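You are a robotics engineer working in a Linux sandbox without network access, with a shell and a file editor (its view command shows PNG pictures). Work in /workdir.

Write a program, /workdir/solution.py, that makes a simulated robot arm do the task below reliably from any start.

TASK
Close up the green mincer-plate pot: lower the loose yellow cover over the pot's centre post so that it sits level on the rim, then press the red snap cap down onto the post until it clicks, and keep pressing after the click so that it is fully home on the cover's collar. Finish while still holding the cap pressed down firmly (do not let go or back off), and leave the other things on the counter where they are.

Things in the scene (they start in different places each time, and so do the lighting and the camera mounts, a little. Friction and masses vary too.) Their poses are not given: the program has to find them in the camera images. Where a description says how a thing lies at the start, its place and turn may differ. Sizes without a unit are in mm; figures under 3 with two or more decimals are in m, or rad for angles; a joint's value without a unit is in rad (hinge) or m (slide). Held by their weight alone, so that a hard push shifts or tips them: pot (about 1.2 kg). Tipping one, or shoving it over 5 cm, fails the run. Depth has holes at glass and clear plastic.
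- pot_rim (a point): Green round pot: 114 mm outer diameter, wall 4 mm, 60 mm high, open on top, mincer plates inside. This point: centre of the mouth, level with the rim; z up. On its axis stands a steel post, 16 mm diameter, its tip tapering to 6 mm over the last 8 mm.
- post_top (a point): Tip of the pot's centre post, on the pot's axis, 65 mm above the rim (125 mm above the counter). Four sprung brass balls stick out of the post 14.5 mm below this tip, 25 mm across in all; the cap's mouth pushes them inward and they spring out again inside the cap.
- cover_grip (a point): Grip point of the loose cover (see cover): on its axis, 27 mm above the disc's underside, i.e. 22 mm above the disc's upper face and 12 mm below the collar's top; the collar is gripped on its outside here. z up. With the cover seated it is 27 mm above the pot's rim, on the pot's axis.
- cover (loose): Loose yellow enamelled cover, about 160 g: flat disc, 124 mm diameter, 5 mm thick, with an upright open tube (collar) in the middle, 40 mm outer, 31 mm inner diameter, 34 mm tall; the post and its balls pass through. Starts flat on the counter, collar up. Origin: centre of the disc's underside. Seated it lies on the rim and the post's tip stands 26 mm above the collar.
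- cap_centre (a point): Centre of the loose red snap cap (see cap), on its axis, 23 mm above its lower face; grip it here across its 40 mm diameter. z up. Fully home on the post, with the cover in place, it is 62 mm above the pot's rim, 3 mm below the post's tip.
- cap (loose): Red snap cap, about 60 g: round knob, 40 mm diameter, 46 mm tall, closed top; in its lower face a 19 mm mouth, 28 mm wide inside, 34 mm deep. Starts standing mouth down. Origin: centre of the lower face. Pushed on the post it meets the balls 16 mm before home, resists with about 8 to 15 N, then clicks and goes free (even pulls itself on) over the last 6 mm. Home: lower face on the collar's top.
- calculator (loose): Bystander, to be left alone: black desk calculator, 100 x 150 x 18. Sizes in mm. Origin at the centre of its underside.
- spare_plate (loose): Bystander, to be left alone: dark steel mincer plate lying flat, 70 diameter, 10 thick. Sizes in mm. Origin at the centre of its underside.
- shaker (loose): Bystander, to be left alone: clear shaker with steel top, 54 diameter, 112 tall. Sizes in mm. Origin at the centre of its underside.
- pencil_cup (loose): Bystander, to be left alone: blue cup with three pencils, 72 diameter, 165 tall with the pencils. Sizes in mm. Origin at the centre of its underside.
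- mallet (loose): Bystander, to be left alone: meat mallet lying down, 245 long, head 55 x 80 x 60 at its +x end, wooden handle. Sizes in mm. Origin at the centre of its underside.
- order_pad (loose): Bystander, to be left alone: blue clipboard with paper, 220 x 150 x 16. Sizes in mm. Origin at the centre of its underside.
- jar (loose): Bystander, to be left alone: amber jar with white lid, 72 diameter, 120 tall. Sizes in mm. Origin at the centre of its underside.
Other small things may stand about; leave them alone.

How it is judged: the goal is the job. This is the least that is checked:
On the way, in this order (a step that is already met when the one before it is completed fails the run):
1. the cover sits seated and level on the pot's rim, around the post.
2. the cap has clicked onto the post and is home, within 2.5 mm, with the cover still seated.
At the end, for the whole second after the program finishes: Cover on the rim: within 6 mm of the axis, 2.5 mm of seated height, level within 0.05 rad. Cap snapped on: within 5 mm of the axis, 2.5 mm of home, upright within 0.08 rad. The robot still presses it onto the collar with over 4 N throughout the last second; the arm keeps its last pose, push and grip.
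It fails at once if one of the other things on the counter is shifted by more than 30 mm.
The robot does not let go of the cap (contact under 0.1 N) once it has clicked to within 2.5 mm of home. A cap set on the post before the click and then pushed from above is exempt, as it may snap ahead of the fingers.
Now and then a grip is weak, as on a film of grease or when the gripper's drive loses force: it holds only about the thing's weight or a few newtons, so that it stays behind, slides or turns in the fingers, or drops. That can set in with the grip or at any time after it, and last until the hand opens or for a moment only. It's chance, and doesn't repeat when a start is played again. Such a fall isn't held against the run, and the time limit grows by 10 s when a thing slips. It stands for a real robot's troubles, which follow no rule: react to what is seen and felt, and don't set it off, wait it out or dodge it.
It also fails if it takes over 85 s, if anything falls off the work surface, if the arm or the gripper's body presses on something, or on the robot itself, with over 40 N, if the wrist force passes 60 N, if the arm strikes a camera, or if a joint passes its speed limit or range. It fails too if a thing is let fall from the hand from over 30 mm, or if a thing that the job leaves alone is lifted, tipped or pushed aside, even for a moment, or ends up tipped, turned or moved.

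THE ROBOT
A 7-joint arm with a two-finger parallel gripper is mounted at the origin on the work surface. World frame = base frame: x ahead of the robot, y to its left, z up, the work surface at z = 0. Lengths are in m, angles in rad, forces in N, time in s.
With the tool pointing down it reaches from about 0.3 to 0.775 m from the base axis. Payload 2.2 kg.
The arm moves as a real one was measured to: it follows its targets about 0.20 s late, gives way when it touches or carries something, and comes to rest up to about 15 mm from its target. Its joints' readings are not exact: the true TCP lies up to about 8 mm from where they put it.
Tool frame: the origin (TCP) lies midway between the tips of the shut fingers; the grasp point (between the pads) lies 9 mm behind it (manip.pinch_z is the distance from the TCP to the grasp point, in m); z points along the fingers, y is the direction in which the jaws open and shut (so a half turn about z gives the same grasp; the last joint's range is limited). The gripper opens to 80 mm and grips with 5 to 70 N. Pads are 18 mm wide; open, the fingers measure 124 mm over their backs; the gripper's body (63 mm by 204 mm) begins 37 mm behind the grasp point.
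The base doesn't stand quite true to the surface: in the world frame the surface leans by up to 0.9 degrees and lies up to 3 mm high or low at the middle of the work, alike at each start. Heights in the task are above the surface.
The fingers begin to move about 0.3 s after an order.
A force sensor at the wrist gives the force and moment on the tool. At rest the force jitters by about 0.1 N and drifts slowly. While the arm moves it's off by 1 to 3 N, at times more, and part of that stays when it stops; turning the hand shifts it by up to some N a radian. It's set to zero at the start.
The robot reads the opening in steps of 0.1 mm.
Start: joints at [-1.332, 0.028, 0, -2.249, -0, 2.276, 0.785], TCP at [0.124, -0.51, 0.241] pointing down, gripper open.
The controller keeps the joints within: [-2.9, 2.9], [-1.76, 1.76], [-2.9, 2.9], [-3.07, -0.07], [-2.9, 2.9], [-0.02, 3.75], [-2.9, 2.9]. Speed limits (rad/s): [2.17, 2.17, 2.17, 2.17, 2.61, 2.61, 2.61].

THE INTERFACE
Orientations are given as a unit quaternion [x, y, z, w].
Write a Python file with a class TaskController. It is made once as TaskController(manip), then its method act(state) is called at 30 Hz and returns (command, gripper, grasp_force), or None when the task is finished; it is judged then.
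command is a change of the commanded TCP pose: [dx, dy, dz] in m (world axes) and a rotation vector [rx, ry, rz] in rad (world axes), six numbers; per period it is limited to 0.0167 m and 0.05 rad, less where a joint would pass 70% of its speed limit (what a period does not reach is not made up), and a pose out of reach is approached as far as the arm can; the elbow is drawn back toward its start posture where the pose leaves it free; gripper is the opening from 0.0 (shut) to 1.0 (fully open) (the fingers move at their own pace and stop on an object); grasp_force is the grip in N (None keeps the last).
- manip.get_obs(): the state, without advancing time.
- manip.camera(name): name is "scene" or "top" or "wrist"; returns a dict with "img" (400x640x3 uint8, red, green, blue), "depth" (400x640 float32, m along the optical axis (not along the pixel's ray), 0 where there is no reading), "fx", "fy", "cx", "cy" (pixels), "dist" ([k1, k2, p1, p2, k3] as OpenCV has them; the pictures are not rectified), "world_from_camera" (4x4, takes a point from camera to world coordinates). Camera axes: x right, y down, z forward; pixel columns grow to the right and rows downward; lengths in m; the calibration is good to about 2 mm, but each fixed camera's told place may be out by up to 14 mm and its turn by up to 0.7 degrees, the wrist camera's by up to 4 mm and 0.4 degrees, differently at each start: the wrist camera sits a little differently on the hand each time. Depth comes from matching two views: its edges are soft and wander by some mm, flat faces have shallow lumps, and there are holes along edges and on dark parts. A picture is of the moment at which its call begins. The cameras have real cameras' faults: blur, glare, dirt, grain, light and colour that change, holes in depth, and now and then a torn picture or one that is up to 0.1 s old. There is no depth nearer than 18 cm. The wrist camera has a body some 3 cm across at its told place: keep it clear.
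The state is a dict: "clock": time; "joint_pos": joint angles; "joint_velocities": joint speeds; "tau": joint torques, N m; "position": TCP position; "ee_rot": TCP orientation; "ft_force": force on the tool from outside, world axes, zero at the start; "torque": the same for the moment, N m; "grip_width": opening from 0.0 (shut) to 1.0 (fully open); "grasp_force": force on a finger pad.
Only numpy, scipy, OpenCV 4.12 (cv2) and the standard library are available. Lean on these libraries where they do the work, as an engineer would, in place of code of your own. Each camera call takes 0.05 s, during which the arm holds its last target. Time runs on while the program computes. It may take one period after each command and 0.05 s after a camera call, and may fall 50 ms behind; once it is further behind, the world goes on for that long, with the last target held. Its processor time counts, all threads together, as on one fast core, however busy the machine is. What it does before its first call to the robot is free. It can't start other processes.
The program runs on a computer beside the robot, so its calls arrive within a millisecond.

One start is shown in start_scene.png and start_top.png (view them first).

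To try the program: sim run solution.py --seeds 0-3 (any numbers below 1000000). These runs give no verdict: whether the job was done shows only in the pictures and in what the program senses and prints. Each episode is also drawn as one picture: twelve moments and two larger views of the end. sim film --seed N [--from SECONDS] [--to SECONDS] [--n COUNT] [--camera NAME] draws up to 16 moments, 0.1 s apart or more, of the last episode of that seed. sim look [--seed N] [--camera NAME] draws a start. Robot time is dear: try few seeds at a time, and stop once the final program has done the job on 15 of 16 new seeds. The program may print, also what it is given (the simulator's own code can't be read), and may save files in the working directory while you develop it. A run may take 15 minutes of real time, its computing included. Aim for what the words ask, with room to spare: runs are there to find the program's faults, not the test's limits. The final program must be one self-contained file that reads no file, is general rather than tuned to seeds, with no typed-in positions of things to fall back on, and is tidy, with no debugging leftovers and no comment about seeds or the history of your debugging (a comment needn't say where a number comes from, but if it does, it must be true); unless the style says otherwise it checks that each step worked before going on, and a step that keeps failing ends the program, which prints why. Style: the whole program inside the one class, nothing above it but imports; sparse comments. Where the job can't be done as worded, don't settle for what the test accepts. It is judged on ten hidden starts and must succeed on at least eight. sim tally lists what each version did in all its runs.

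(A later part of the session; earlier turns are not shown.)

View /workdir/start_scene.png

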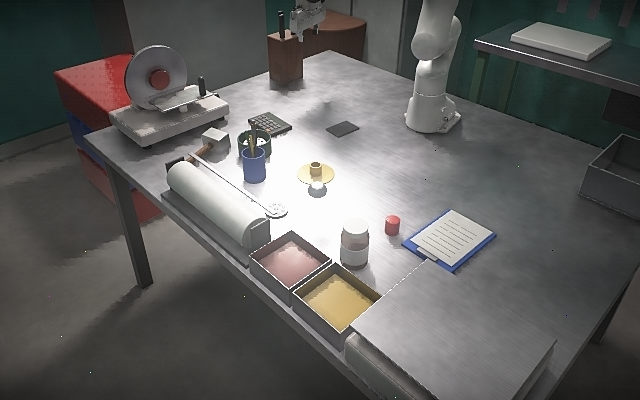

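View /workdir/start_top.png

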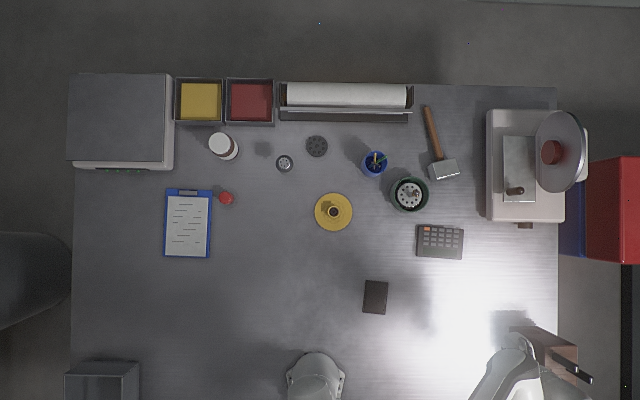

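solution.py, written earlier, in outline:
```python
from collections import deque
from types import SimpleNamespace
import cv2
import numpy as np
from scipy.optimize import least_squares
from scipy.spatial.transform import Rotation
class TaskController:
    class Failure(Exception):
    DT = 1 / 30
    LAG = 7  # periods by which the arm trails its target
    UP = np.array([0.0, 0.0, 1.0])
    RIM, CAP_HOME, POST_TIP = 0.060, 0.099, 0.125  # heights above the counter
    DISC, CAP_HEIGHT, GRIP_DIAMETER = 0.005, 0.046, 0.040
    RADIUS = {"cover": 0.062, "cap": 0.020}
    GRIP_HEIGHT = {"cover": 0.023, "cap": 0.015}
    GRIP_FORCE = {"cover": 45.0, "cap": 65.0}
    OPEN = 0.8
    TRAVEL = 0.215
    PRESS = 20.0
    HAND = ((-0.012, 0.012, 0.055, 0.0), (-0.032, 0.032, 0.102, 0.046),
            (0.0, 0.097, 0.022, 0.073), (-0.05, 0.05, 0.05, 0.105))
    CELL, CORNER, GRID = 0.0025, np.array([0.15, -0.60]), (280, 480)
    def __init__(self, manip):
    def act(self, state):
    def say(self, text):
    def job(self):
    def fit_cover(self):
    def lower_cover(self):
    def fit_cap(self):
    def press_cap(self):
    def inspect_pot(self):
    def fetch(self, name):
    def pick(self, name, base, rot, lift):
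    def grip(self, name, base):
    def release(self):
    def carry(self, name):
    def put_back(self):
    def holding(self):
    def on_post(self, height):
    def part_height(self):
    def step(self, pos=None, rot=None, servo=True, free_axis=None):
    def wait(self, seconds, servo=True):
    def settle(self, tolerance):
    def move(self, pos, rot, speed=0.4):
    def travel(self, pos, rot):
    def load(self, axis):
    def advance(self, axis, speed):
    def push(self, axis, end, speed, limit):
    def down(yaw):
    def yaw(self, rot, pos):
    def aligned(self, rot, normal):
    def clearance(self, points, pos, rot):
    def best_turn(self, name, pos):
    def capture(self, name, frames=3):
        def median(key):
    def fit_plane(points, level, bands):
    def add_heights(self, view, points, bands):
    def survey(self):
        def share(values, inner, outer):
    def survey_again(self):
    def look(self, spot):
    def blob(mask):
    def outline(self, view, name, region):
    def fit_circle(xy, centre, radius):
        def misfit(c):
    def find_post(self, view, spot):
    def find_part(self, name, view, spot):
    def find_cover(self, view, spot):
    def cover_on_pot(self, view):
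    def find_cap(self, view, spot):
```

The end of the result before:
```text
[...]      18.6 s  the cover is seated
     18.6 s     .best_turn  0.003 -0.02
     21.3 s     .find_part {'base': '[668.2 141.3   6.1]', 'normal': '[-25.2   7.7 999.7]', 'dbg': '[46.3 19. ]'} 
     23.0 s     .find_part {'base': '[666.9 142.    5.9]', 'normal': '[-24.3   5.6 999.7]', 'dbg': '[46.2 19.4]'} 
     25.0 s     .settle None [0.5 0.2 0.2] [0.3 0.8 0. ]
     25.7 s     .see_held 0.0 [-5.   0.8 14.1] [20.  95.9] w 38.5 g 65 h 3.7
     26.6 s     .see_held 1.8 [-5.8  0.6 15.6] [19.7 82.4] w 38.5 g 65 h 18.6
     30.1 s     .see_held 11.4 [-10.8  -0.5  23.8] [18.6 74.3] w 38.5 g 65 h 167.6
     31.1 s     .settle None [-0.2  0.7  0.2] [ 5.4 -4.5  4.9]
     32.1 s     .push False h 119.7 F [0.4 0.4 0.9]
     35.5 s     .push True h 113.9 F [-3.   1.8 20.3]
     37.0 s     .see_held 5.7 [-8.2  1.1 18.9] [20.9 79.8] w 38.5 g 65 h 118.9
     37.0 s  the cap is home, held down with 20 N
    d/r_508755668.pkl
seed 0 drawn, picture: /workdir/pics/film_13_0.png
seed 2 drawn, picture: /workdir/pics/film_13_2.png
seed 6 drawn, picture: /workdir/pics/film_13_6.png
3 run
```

```bash
cd /workdir; cat > shots.py <<'E'
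import pickle,sys,cv2,numpy as np
I=[]
for a in sys.argv[1:]:
    s,ts=a.split(':');L,S=pickle.load(open(f'd/r{s}.pkl','rb'))
    for t in ts.split(','):
        n,st,c=min(S,key=lambda x:abs(x[1]['clock']-float(t)));i=c['img'][...,::-1].copy()
        cv2.putText(i,f"{s} {st['clock']:.1f}",(5,20),0,.7,(255,0,0),2);I.append(i)
if len(I)%2:I.append(I[0]*0)
cv2.imwrite('m.png',np.vstack([np.hstack(I[i:i+2]) for i in range(0,len(I),2)]))
E
python3 shots.py 2:13.7,28,34.4,38.2 6:25.7,26.6,30.1,37
```

View /workdir/m.png

View /workdir/pics/film_13_6.png

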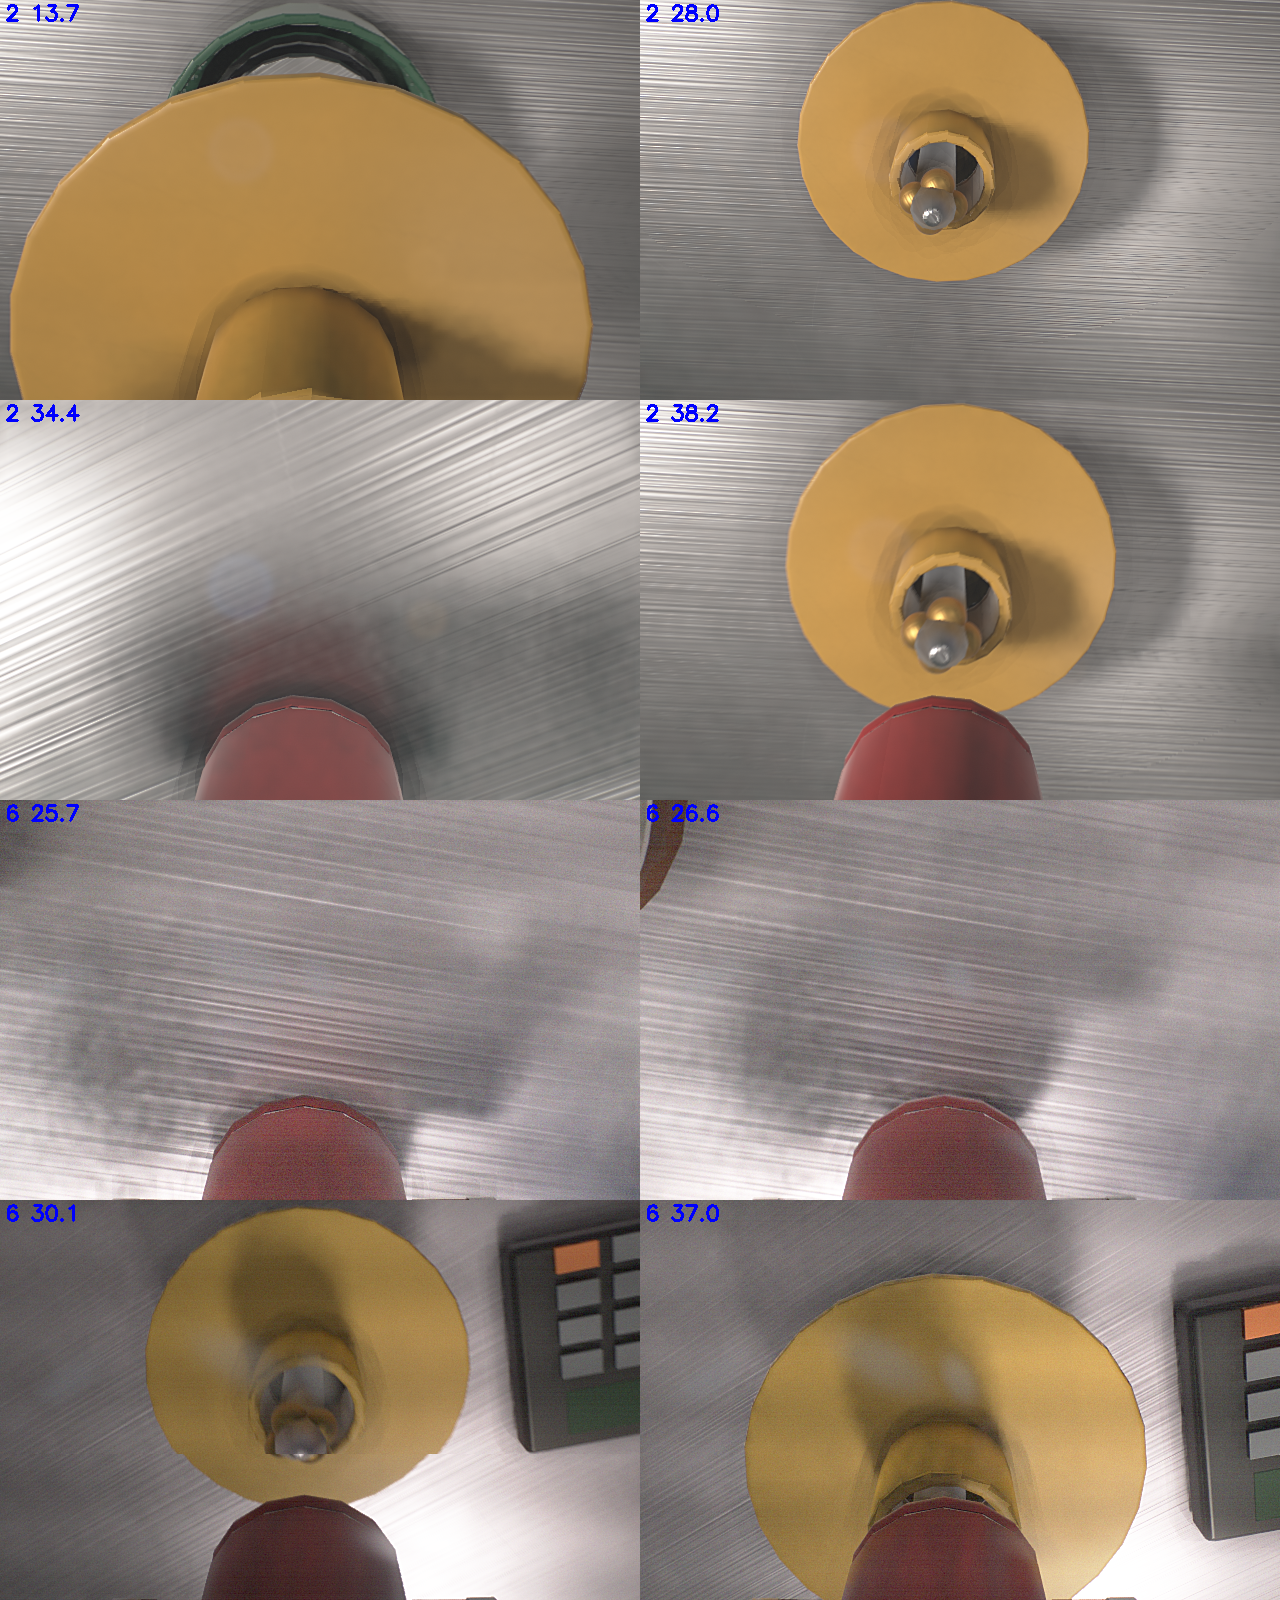

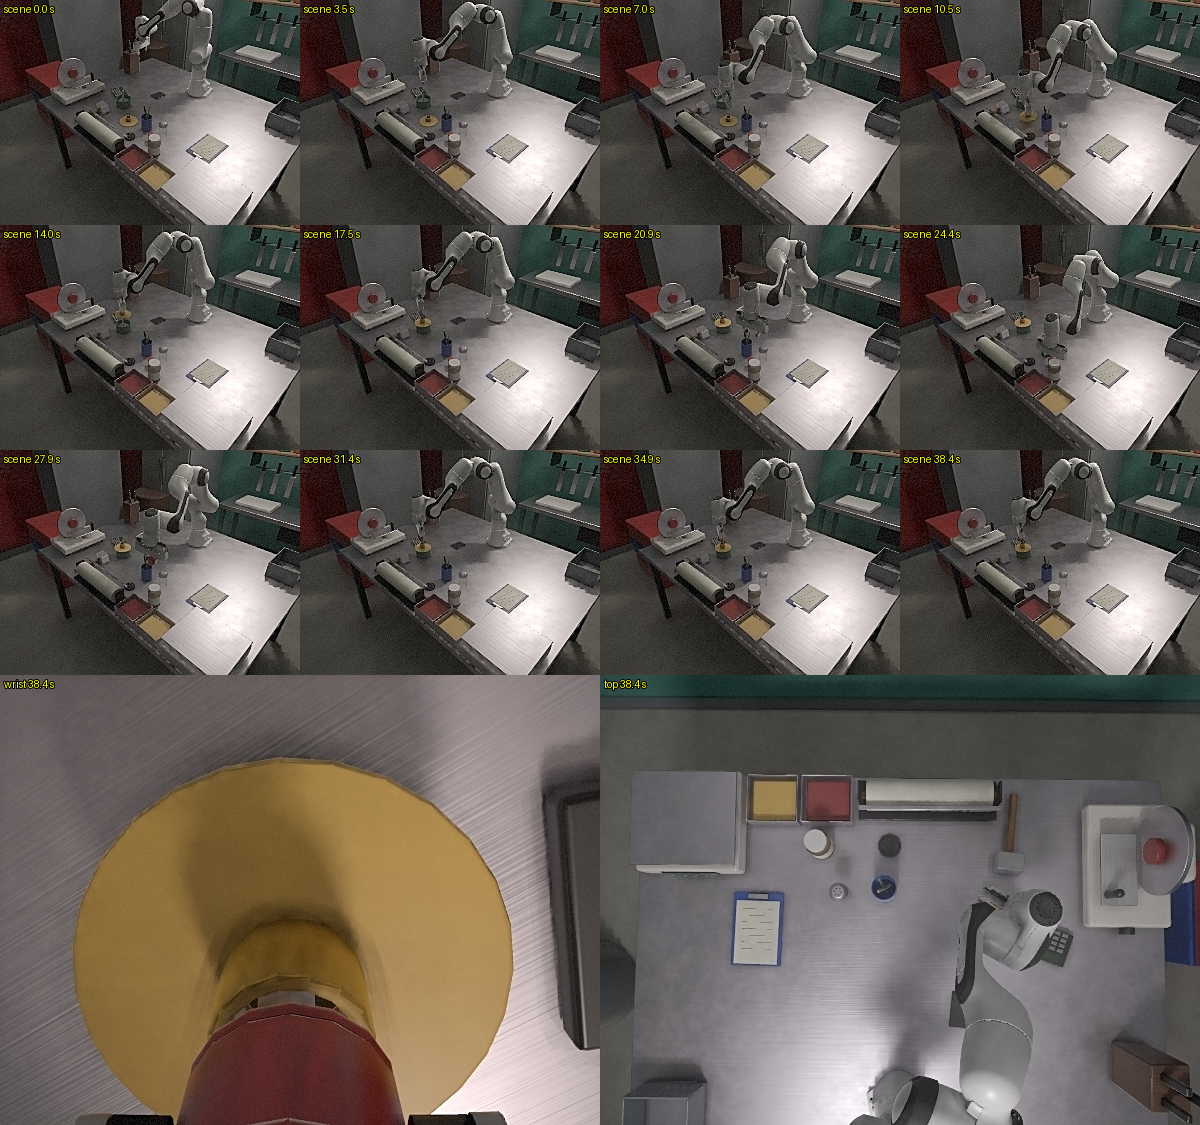

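```bash
cd /workdir; cat > off.py <<'E'
import pickle,numpy as np,cv2
from scipy.spatial.transform import Rotation
from solution import TaskController
np.set_printoptions(precision=1,suppress=True,linewidth=200)
class M:
    def camera(s,n): return s.q.pop(0) if len(s.q)>1 else s.q[0]
def load(s): return pickle.load(open(f'd/r{s}.pkl','rb'))
def at(S,t,T=None):
    i=min(range(len(S)),key=lambda i:abs(S[i][1]['clock']-t))
    while i and S[i][1]['clock']-S[i-1][1]['clock']<.07:i-=1
    T=T or TaskController(M());st=S[i][1];T.manip.q=[x[2] for x in S[i:i+3] if x[1]['clock']-st['clock']<.2]
    T.state=st;T.pos=st['position'];T.rot=Rotation.from_quat(st['ee_rot']);return T
E
cat > t4.py <<'E'
from off import *
L,S=load(6);T=at(S,0);T.survey();p=np.r_[T.mapped['cap'],.015]
d=np.linalg.norm(T.obstacles[:,:2]-p[:2],axis=1);P=T.obstacles[(d>.032)&(d<.2)]
print([(round(y,1),int(1e3*T.clearance(P,p,T.down(y)))) for y in np.arange(-1.5,3.3,.1).tolist()])
I=np.zeros((800,1600,3),'u1')
def draw(P,p,o):
  for q in P[np.argsort(P[:,2])]:
    c=cv2.applyColorMap(np.uint8([[min(255,q[2]/.17*255)]]),cv2.COLORMAP_TURBO)[0,0].tolist()
    cv2.circle(I,(int(o-(q[1]-p[1])*2000),int(400-(q[0]-p[0])*2000)),2,c,-1)
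draw(T.obstacles[d<.2],p,400)
b=T.down(.19).apply([[.032,.102,0],[.032,-.102,0],[-.032,-.102,0],[-.032,.102,0]]);cv2.polylines(I,[(400-b[:,1::-1]*2000).astype('i4')],1,(255,)*3)
L2,S2=load(2);T=at(S2,30);v=T.capture('wrist');T.add_heights(v,v.points[v.valid][::20],(.008,.004,.002))
r=np.linalg.norm(v.points[...,:2]-v.height[...,None]*v.normal[:2]-[.5763,-.2499],axis=2);m=(r<.035)&v.valid
for a,h in zip(r[m],v.height[m]): cv2.circle(I,(int(900+a*1e4),int(700-h*1e4)),1,(255,)*3)
cv2.imwrite('m.png',I)
for l in L2[::4]:
  if l['clock']>39.4:print('%.1f'%l['clock'],l['position']*1e3,(l['position']-l['ref'])*1e3,l['ft_force'],l['rerr']*1e3)
print(np.array([l['ft_force'] for l in L if 23<l['clock']<28])[::5].T)
E
python3 t4.py
```

View /workdir/m.png

```text
[(-1.5, -23), (-1.4, -16), (-1.3, -10), (-1.2, -4), (-1.1, -7), (-1.0, -12), (-0.9, -15), (-0.8, -17), (-0.7, -17), (-0.6, -17), (-0.5, -21), (-0.4, -21), (-0.3, -21), (-0.2, -18), (-0.1, -17), (0.0, -8), (0.1, -4), (0.2, 4), (0.3, 0), (0.4, -4), (0.5, -10), (0.6, -16), (0.7, -22), (0.8, -27), (0.9, -30), (1.0, -31), (1.1, -31), (1.2, -31), (1.3, -31), (1.4, -31), (1.5, -30), (1.6, -26), (1.7, -19), (1.8, -12), (1.9, -6), (2.0, -4), (2.1, -10), (2.2, -15), (2.3, -17), (2.4, -17), (2.5, -19), (2.6, -21), (2.7, -21), (2.8, -21), (2.9, -21), (3.0, -21), (3.1, -17), (3.2, -12)]
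39.5 [522.2  46.9 142.4] [ 0.5 -0.1  1.3] [-0.6  1.3 -0.7] [-1.8 -2.7 -0.1]
39.6 [522.5  46.9 142.4] [ 0.7 -0.1  2.8] [-0.3  1.3 -0.9] [-2.7 -2.9  0.1]
39.8 [522.1  46.8 141.2] [ 0.4 -0.2  3.2] [-0.4  1.6 -1. ] [-3.6 -1.1  0.2]
39.9 [522.   46.6 139.5] [ 0.1 -0.3  3.2] [-0.7  1.7 -1. ] [-4.1  0.1  0.2]
40.0 [522.   46.5 137.8] [ 0.1 -0.4  3. ] [-0.9  1.6 -0.6] [-4.5  0.5  0.2]
40.2 [521.8  46.7 136.4] [-0.1 -0.2  3.2] [-1.6  1.7 -0. ] [-4.9  1.4  0.8]
40.3 [521.6  47.2 135.5] [-0.3  0.4  3.9] [-1.9  2.1  0.7] [-5.4  2.2  1.9]
40.4 [521.5  47.4 134.9] [-0.5  0.6  4.9] [-2.5  2.4  1.8] [-5.9  2.8  2.5]
40.6 [521.4  47.5 134.4] [-0.6  0.7  6. ] [-3.6  2.4  2.5] [-6.4  3.2  2.9]
40.7 [521.3  47.6 134. ] [-0.5  0.7  7.2] [-4.4  2.8  3.5] [-6.9  3.6  3.2]
40.8 [521.6  47.5 133.3] [-0.1  0.7  7.9] [-3.9  2.7  3.2] [-6.9  2.6  3.1]
41.0 [521.9  47.4 131.8] [0.3 0.5 7.7] [-3.6  2.8  2.6] [-5.5  1.4  0.7]
41.1 [522.2  47.2 129.9] [0.8 0.3 7.2] [-5.2  2.4  6.2] [-3.5  0.6 -2.5]
41.2 [522.6  47.1 130. ] [1.3 0.1 8.6] [-4.1  2.2  4.9] [-2.2 -1.1 -5.1]
41.4 [522.9  47.  129.9] [1.6 0.1 9.9] [-4.4  2.2  5.4] [-1.4 -2.  -6.9]
41.5 [523.   47.  129.9] [ 1.8  0.1 11.2] [-4.5  2.1  6.2] [-1.  -2.6 -8. ]
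41.6 [523.   47.1 129.7] [ 1.9  0.2 12.4] [-4.2  1.9  6.6] [-0.7 -3.4 -8.6]
41.8 [522.9  47.2 129.5] [ 2.   0.3 13.5] [-4.6  2.1  7.4] [-0.5 -4.6 -8.8]
41.9 [522.8  47.3 129.3] [ 2.   0.3 14.6] [-4.3  2.1  8.1] [-0.3 -5.5 -8.1]
42.0 [522.7  47.3 129. ] [ 1.9  0.3 15.6] [-4.   2.2  8. ] [ 0.1 -6.4 -6. ]
42.2 [522.6  47.3 128.7] [ 1.8  0.4 16.7] [-3.9  2.3  9.2] [ 0.5 -6.7 -3.7]
42.3 [522.5  47.3 128.6] [ 1.7  0.4 17.9] [-3.9  2.1 10.1] [ 0.7 -6.9 -1.9]
42.4 [522.4  47.3 128.4] [ 1.6  0.4 19.1] [-3.7  2.2 10.8] [ 0.8 -6.7 -0.6]
42.6 [522.4  47.3 128.4] [ 1.5  0.4 20.3] [-3.7  2.1 11.3] [ 0.8 -6.7  0.1]
42.7 [522.3  47.3 128.3] [ 1.4  0.4 21.6] [-3.7  2.  12. ] [ 0.7 -6.6  0.5]
42.8 [522.2  47.3 128.2] [ 1.3  0.4 22.8] [-3.6  2.1 12.8] [ 0.7 -6.3  0.5]
43.0 [522.2  47.3 128.1] [ 1.2  0.5 24.1] [-3.6  2.1 13.5] [ 0.6 -6.2  0.5]
43.1 [522.2  47.3 128.1] [ 1.2  0.5 25.4] [-3.7  2.1 14.4] [ 0.6 -6.2  0.4]
43.2 [522.2  47.3 128. ] [ 1.1  0.5 26.7] [-3.5  2.2 14.9] [ 0.6 -6.1  0.3]
43.4 [522.1  47.3 128. ] [ 1.1  0.5 27.9] [-3.7  2.1 15.6] [ 0.6 -6.   0.3]
43.5 [522.1  47.3 127.9] [ 1.   0.5 29.2] [-3.6  2.2 16.4] [ 0.6 -5.9  0.2]
43.6 [522.1  47.3 127.9] [ 1.   0.6 30.5] [-3.6  2.1 17.3] [ 0.6 -5.9  0.2]
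43.8 [522.   47.3 127.7] [ 0.8  0.6 31.7] [-3.8  2.2 18.1] [ 0.6 -5.6  0. ]
43.9 [521.9  47.3 127.7] [ 0.7  0.6 33. ] [-3.7  2.2 18.8] [ 0.6 -5.5  0.1]
44.0 [521.9  47.3 127.6] [ 0.7  0.6 33.9] [-3.8  2.1 19.6] [ 0.6 -5.5  0.1]
44.2 [521.9  47.3 127.6] [ 0.7  0.6 33.9] [-3.7  2.2 20. ] [ 0.6 -5.5  0.1]
44.3 [521.9  47.3 127.6] [ 0.7  0.6 33.8] [-3.8  2.2 20. ] [ 0.6 -5.5  0.1]
44.4 [521.9  47.3 127.6] [ 0.7  0.6 33.8] [-3.8  2.2 20. ] [ 0.7 -5.5  0.1]
44.6 [521.9  47.3 127.6] [ 0.7  0.6 33.7] [-3.8  2.2 20. ] [ 0.7 -5.5  0.1]
44.7 [521.9  47.3 127.6] [ 0.7  0.6 33.7] [-3.8  2.2 20.1] [ 0.8 -5.5  0.1]
44.8 [521.9  47.3 127.6] [ 0.7  0.6 33.7] [-3.9  2.2 20.1] [ 0.9 -5.5  0.1]
45.0 [521.9  47.3 127.6] [ 0.7  0.6 33.6] [-3.9  2.1 20.3] [ 0.9 -5.5  0.1]
45.1 [521.9  47.3 127.6] [ 0.7  0.6 33.6] [-4.   2.2 20.3] [ 1.  -5.4  0.1]
45.2 [521.9  47.3 127.6] [ 0.7  0.6 33.5] [-4.   2.1 20.4] [ 1.  -5.4  0.1]
45.4 [521.9  47.3 127.6] [ 0.7  0.6 33.4] [-3.9  2.2 20.3] [ 1.  -5.4  0.1]
45.5 [521.9  47.3 127.6] [ 0.7  0.6 33.4] [-4.   2.1 20.2] [ 1.1 -5.4  0.1]
[[-4.7 -4.7 -4.2 -3.8 -4.8 -3.5 -4.1 -4.2 -4.8 -4.5 -5.6 -4.  -4.3 -4.4 -4.5 -4.6 -4.9 -4.5 -4.3 -4.4 -4.4 -3.9 -4.6 -4.3 -4.9 -5.2 -4.  -6.6 -4.6]
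 [-1.5 -1.4 -1.1 -1.7 -1.  -1.3 -2.6 -1.5 -1.9 -0.8 -1.8 -1.8 -1.4 -1.5 -1.4 -1.3 -1.3 -1.4 -1.8 -1.4 -1.6 -1.4 -1.8 -1.5 -2.8 -1.  -1.3 -2.5 -2.6]
 [-0.2  0.1  1.1  1.7  0.6 -0.5 -0.1 -0.2 -0.3  0.7  0.4 -0.   0.3  0.7  0.5  0.7  1.4 -0.3 -1.2 -2.2 -1.  -0.6 -1.5 -1.8 -0.1 -1.5 -1.4 -0.9 -0.9]]
```

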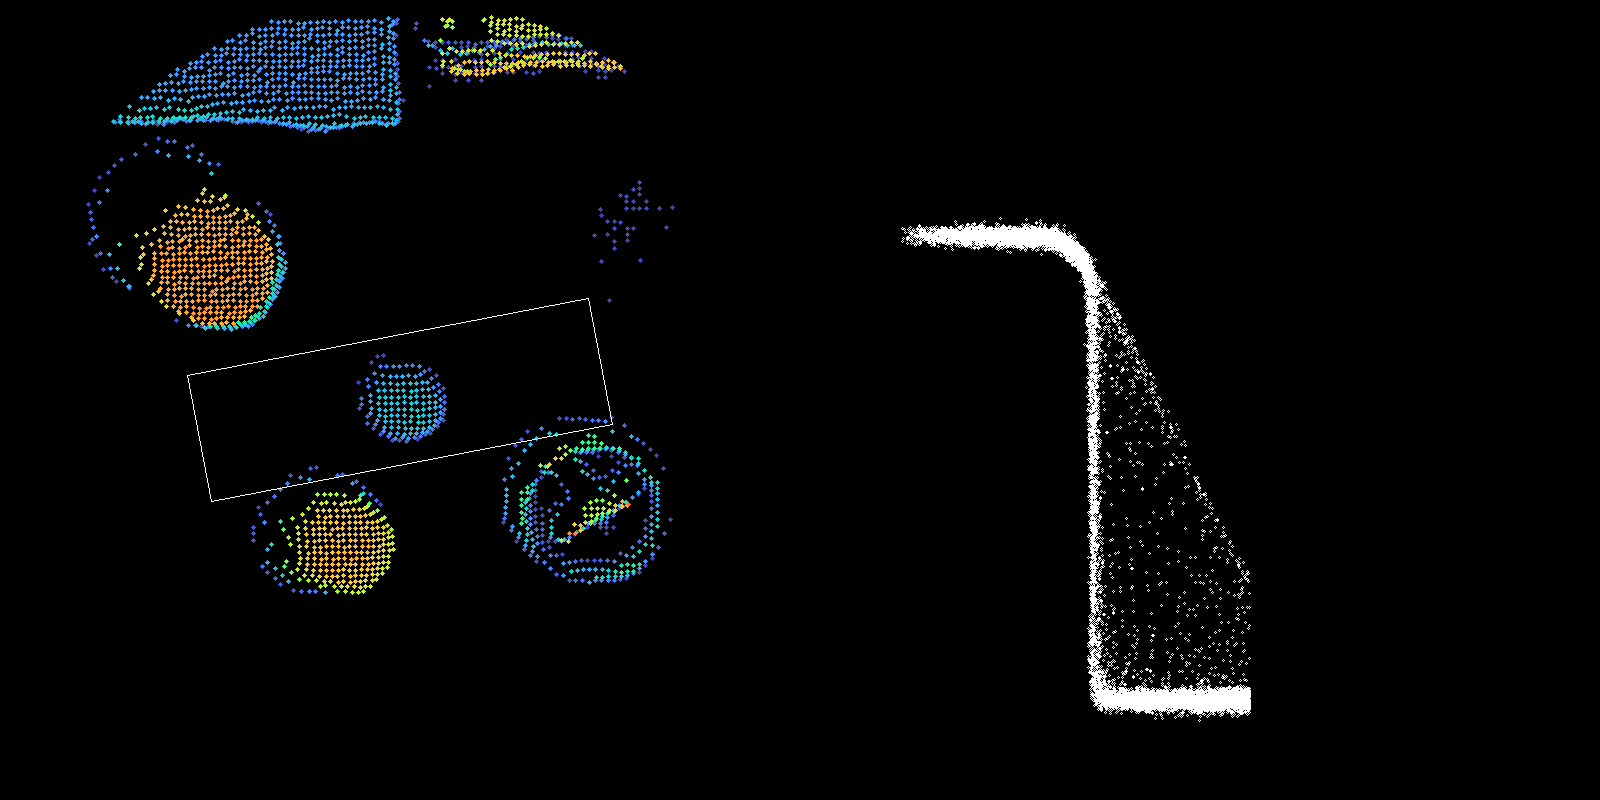

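```bash
cd /workdir; cat > t5.py <<'E'
from off import *
from scipy.optimize import least_squares
out=[]
for s,ts,tc in((2,(5.9,7.6,10.2,19.6,22.5,28,38.2,45.5),(34.4,35.3,38.2,45.5)),(6,(4.8,6.4,9.1,18.6,30.1,37),(25.7,26.6,37))):
  L,S=load(s)
  for t in ts:
    T=at(S,t);v=T.capture('wrist');rays,_=T.outline(v,'cover',True)
    n=np.array([-.026,.012,1]);fl=Rotation.align_vectors([[0,0,1]],[n])[0];r=fl.apply(rays);xy=r[:,:2]/-r[:,2:]*.2
    c,R,g=T.fit_circle(xy,xy.mean(0),.07);p=v.eye+fl.inv().apply(np.r_[c,-.2]*.0617/R)
    print(s,t,'tcp',T.pos*1e3,'disc',p*1e3,round(g,2),'tool',T.rot.inv().apply(p-T.pos)*1e3)
  for t in tc:
    T=at(S,t);img=T.manip.q[0]['img'];v=T.capture('wrist');rays,_=T.outline(v,'cap',True);r=T.rot.inv().apply(rays);e=T.rot.inv().apply(v.eye-T.pos)
    xy=e[:2]+r[:,:2]/r[:,2:]*(.014-e[2]);xy=xy[xy[:,0]>.0]
    c,R,g=T.fit_circle(xy,[-.003,0],.02);print('cap',t,c*1e3,R,g)
    out.append(cv2.resize(img[260:,170:440,::-1],None,fx=2.5,fy=2.5))
out.append(out[0]*0)
cv2.imwrite('m.png',np.vstack([np.hstack(out[i:i+2]) for i in range(0,8,2)]))
E
python3 t5.py
```

```text
2 5.9 tcp [600.9 236.2 211.6] disc [585.4 237.4   5.5] 1.0 tool [-14.9  -9.2 205.9]
2 7.6 tcp [581.3 238.5 129. ] disc [583.5 238.6   5.4] 1.0 tool [ -1.   -1.4 123.6]
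2 10.2 tcp [584.1 239.2  22.4] disc [581.7 238.5   4.8] 1.0 tool [-3.  -0.1 17.5]
2 19.6 tcp [520.   44.3 217.9] disc [522.   43.5  65.8] 1.0 tool [  1.9   0.  152.1]
2 22.5 tcp [520.8  43.9  82.5] disc [520.   43.6  65.1] 1.0 tool [-1.3 -0.  17.4]
2 28 tcp [516.7  44.  222. ] disc [520.1  43.3  65.7] 1.0 tool [  2.8  -1.4 156.3]
2 38.2 tcp [513.9  47.7 189.7] disc [519.7  44.   66. ] 0.89 tool [  3.4   1.9 123.8]
2 45.5 tcp [521.9  47.3 127.6] disc [522.2  43.8  65. ] 0.63 tool [-1.9  2.5 62.6]
cap 34.4 [-5.1 -0. ] 0.020108102995668523 1.0
cap 35.3 [-4.8  0. ] 0.019908915626875908 1.0
cap 38.2 [-5.2 -0.1] 0.020124388785239904 1.0
cap 45.5 [-5.1 -0.1] 0.0198659119662388 1.0
6 4.8 tcp [ 637.7 -109.   213.5] disc [644.7 -99.6  10.7] 1.0 tool [  0.9 -13.7 202.7]
6 6.4 tcp [644.7 -98.5 135.7] disc [643.8 -98.1  10.6] 1.0 tool [ -4.5   0.  125.1]
6 9.1 tcp [645.2 -98.4  29.2] disc [642.2 -97.6  10.1] 1.0 tool [-3.6  0.9 18.9]
6 18.6 tcp [ 536.  -286.8  218. ] disc [ 535.9 -287.7   70.7] 1.0 tool [  0.4   0.8 147.2]
6 30.1 tcp [ 532.4 -283.8  198.6] disc [ 536.2 -287.2   66.5] 0.76 tool [  2.4   0.2 132.2]
6 37 tcp [ 544.2 -290.9  145.5] disc [ 535.  -286.5   70.1] 0.67 tool [-12.5   0.4  75. ]
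cap 25.7 [-4.3  0.9] 0.01946669077994141 1.0
cap 26.6 [-3.1  0.5] 0.018519087121557788 0.9022556390977443
cap 37 [-3.9  1.3] 0.01862300554258295 0.9230769230769231
```

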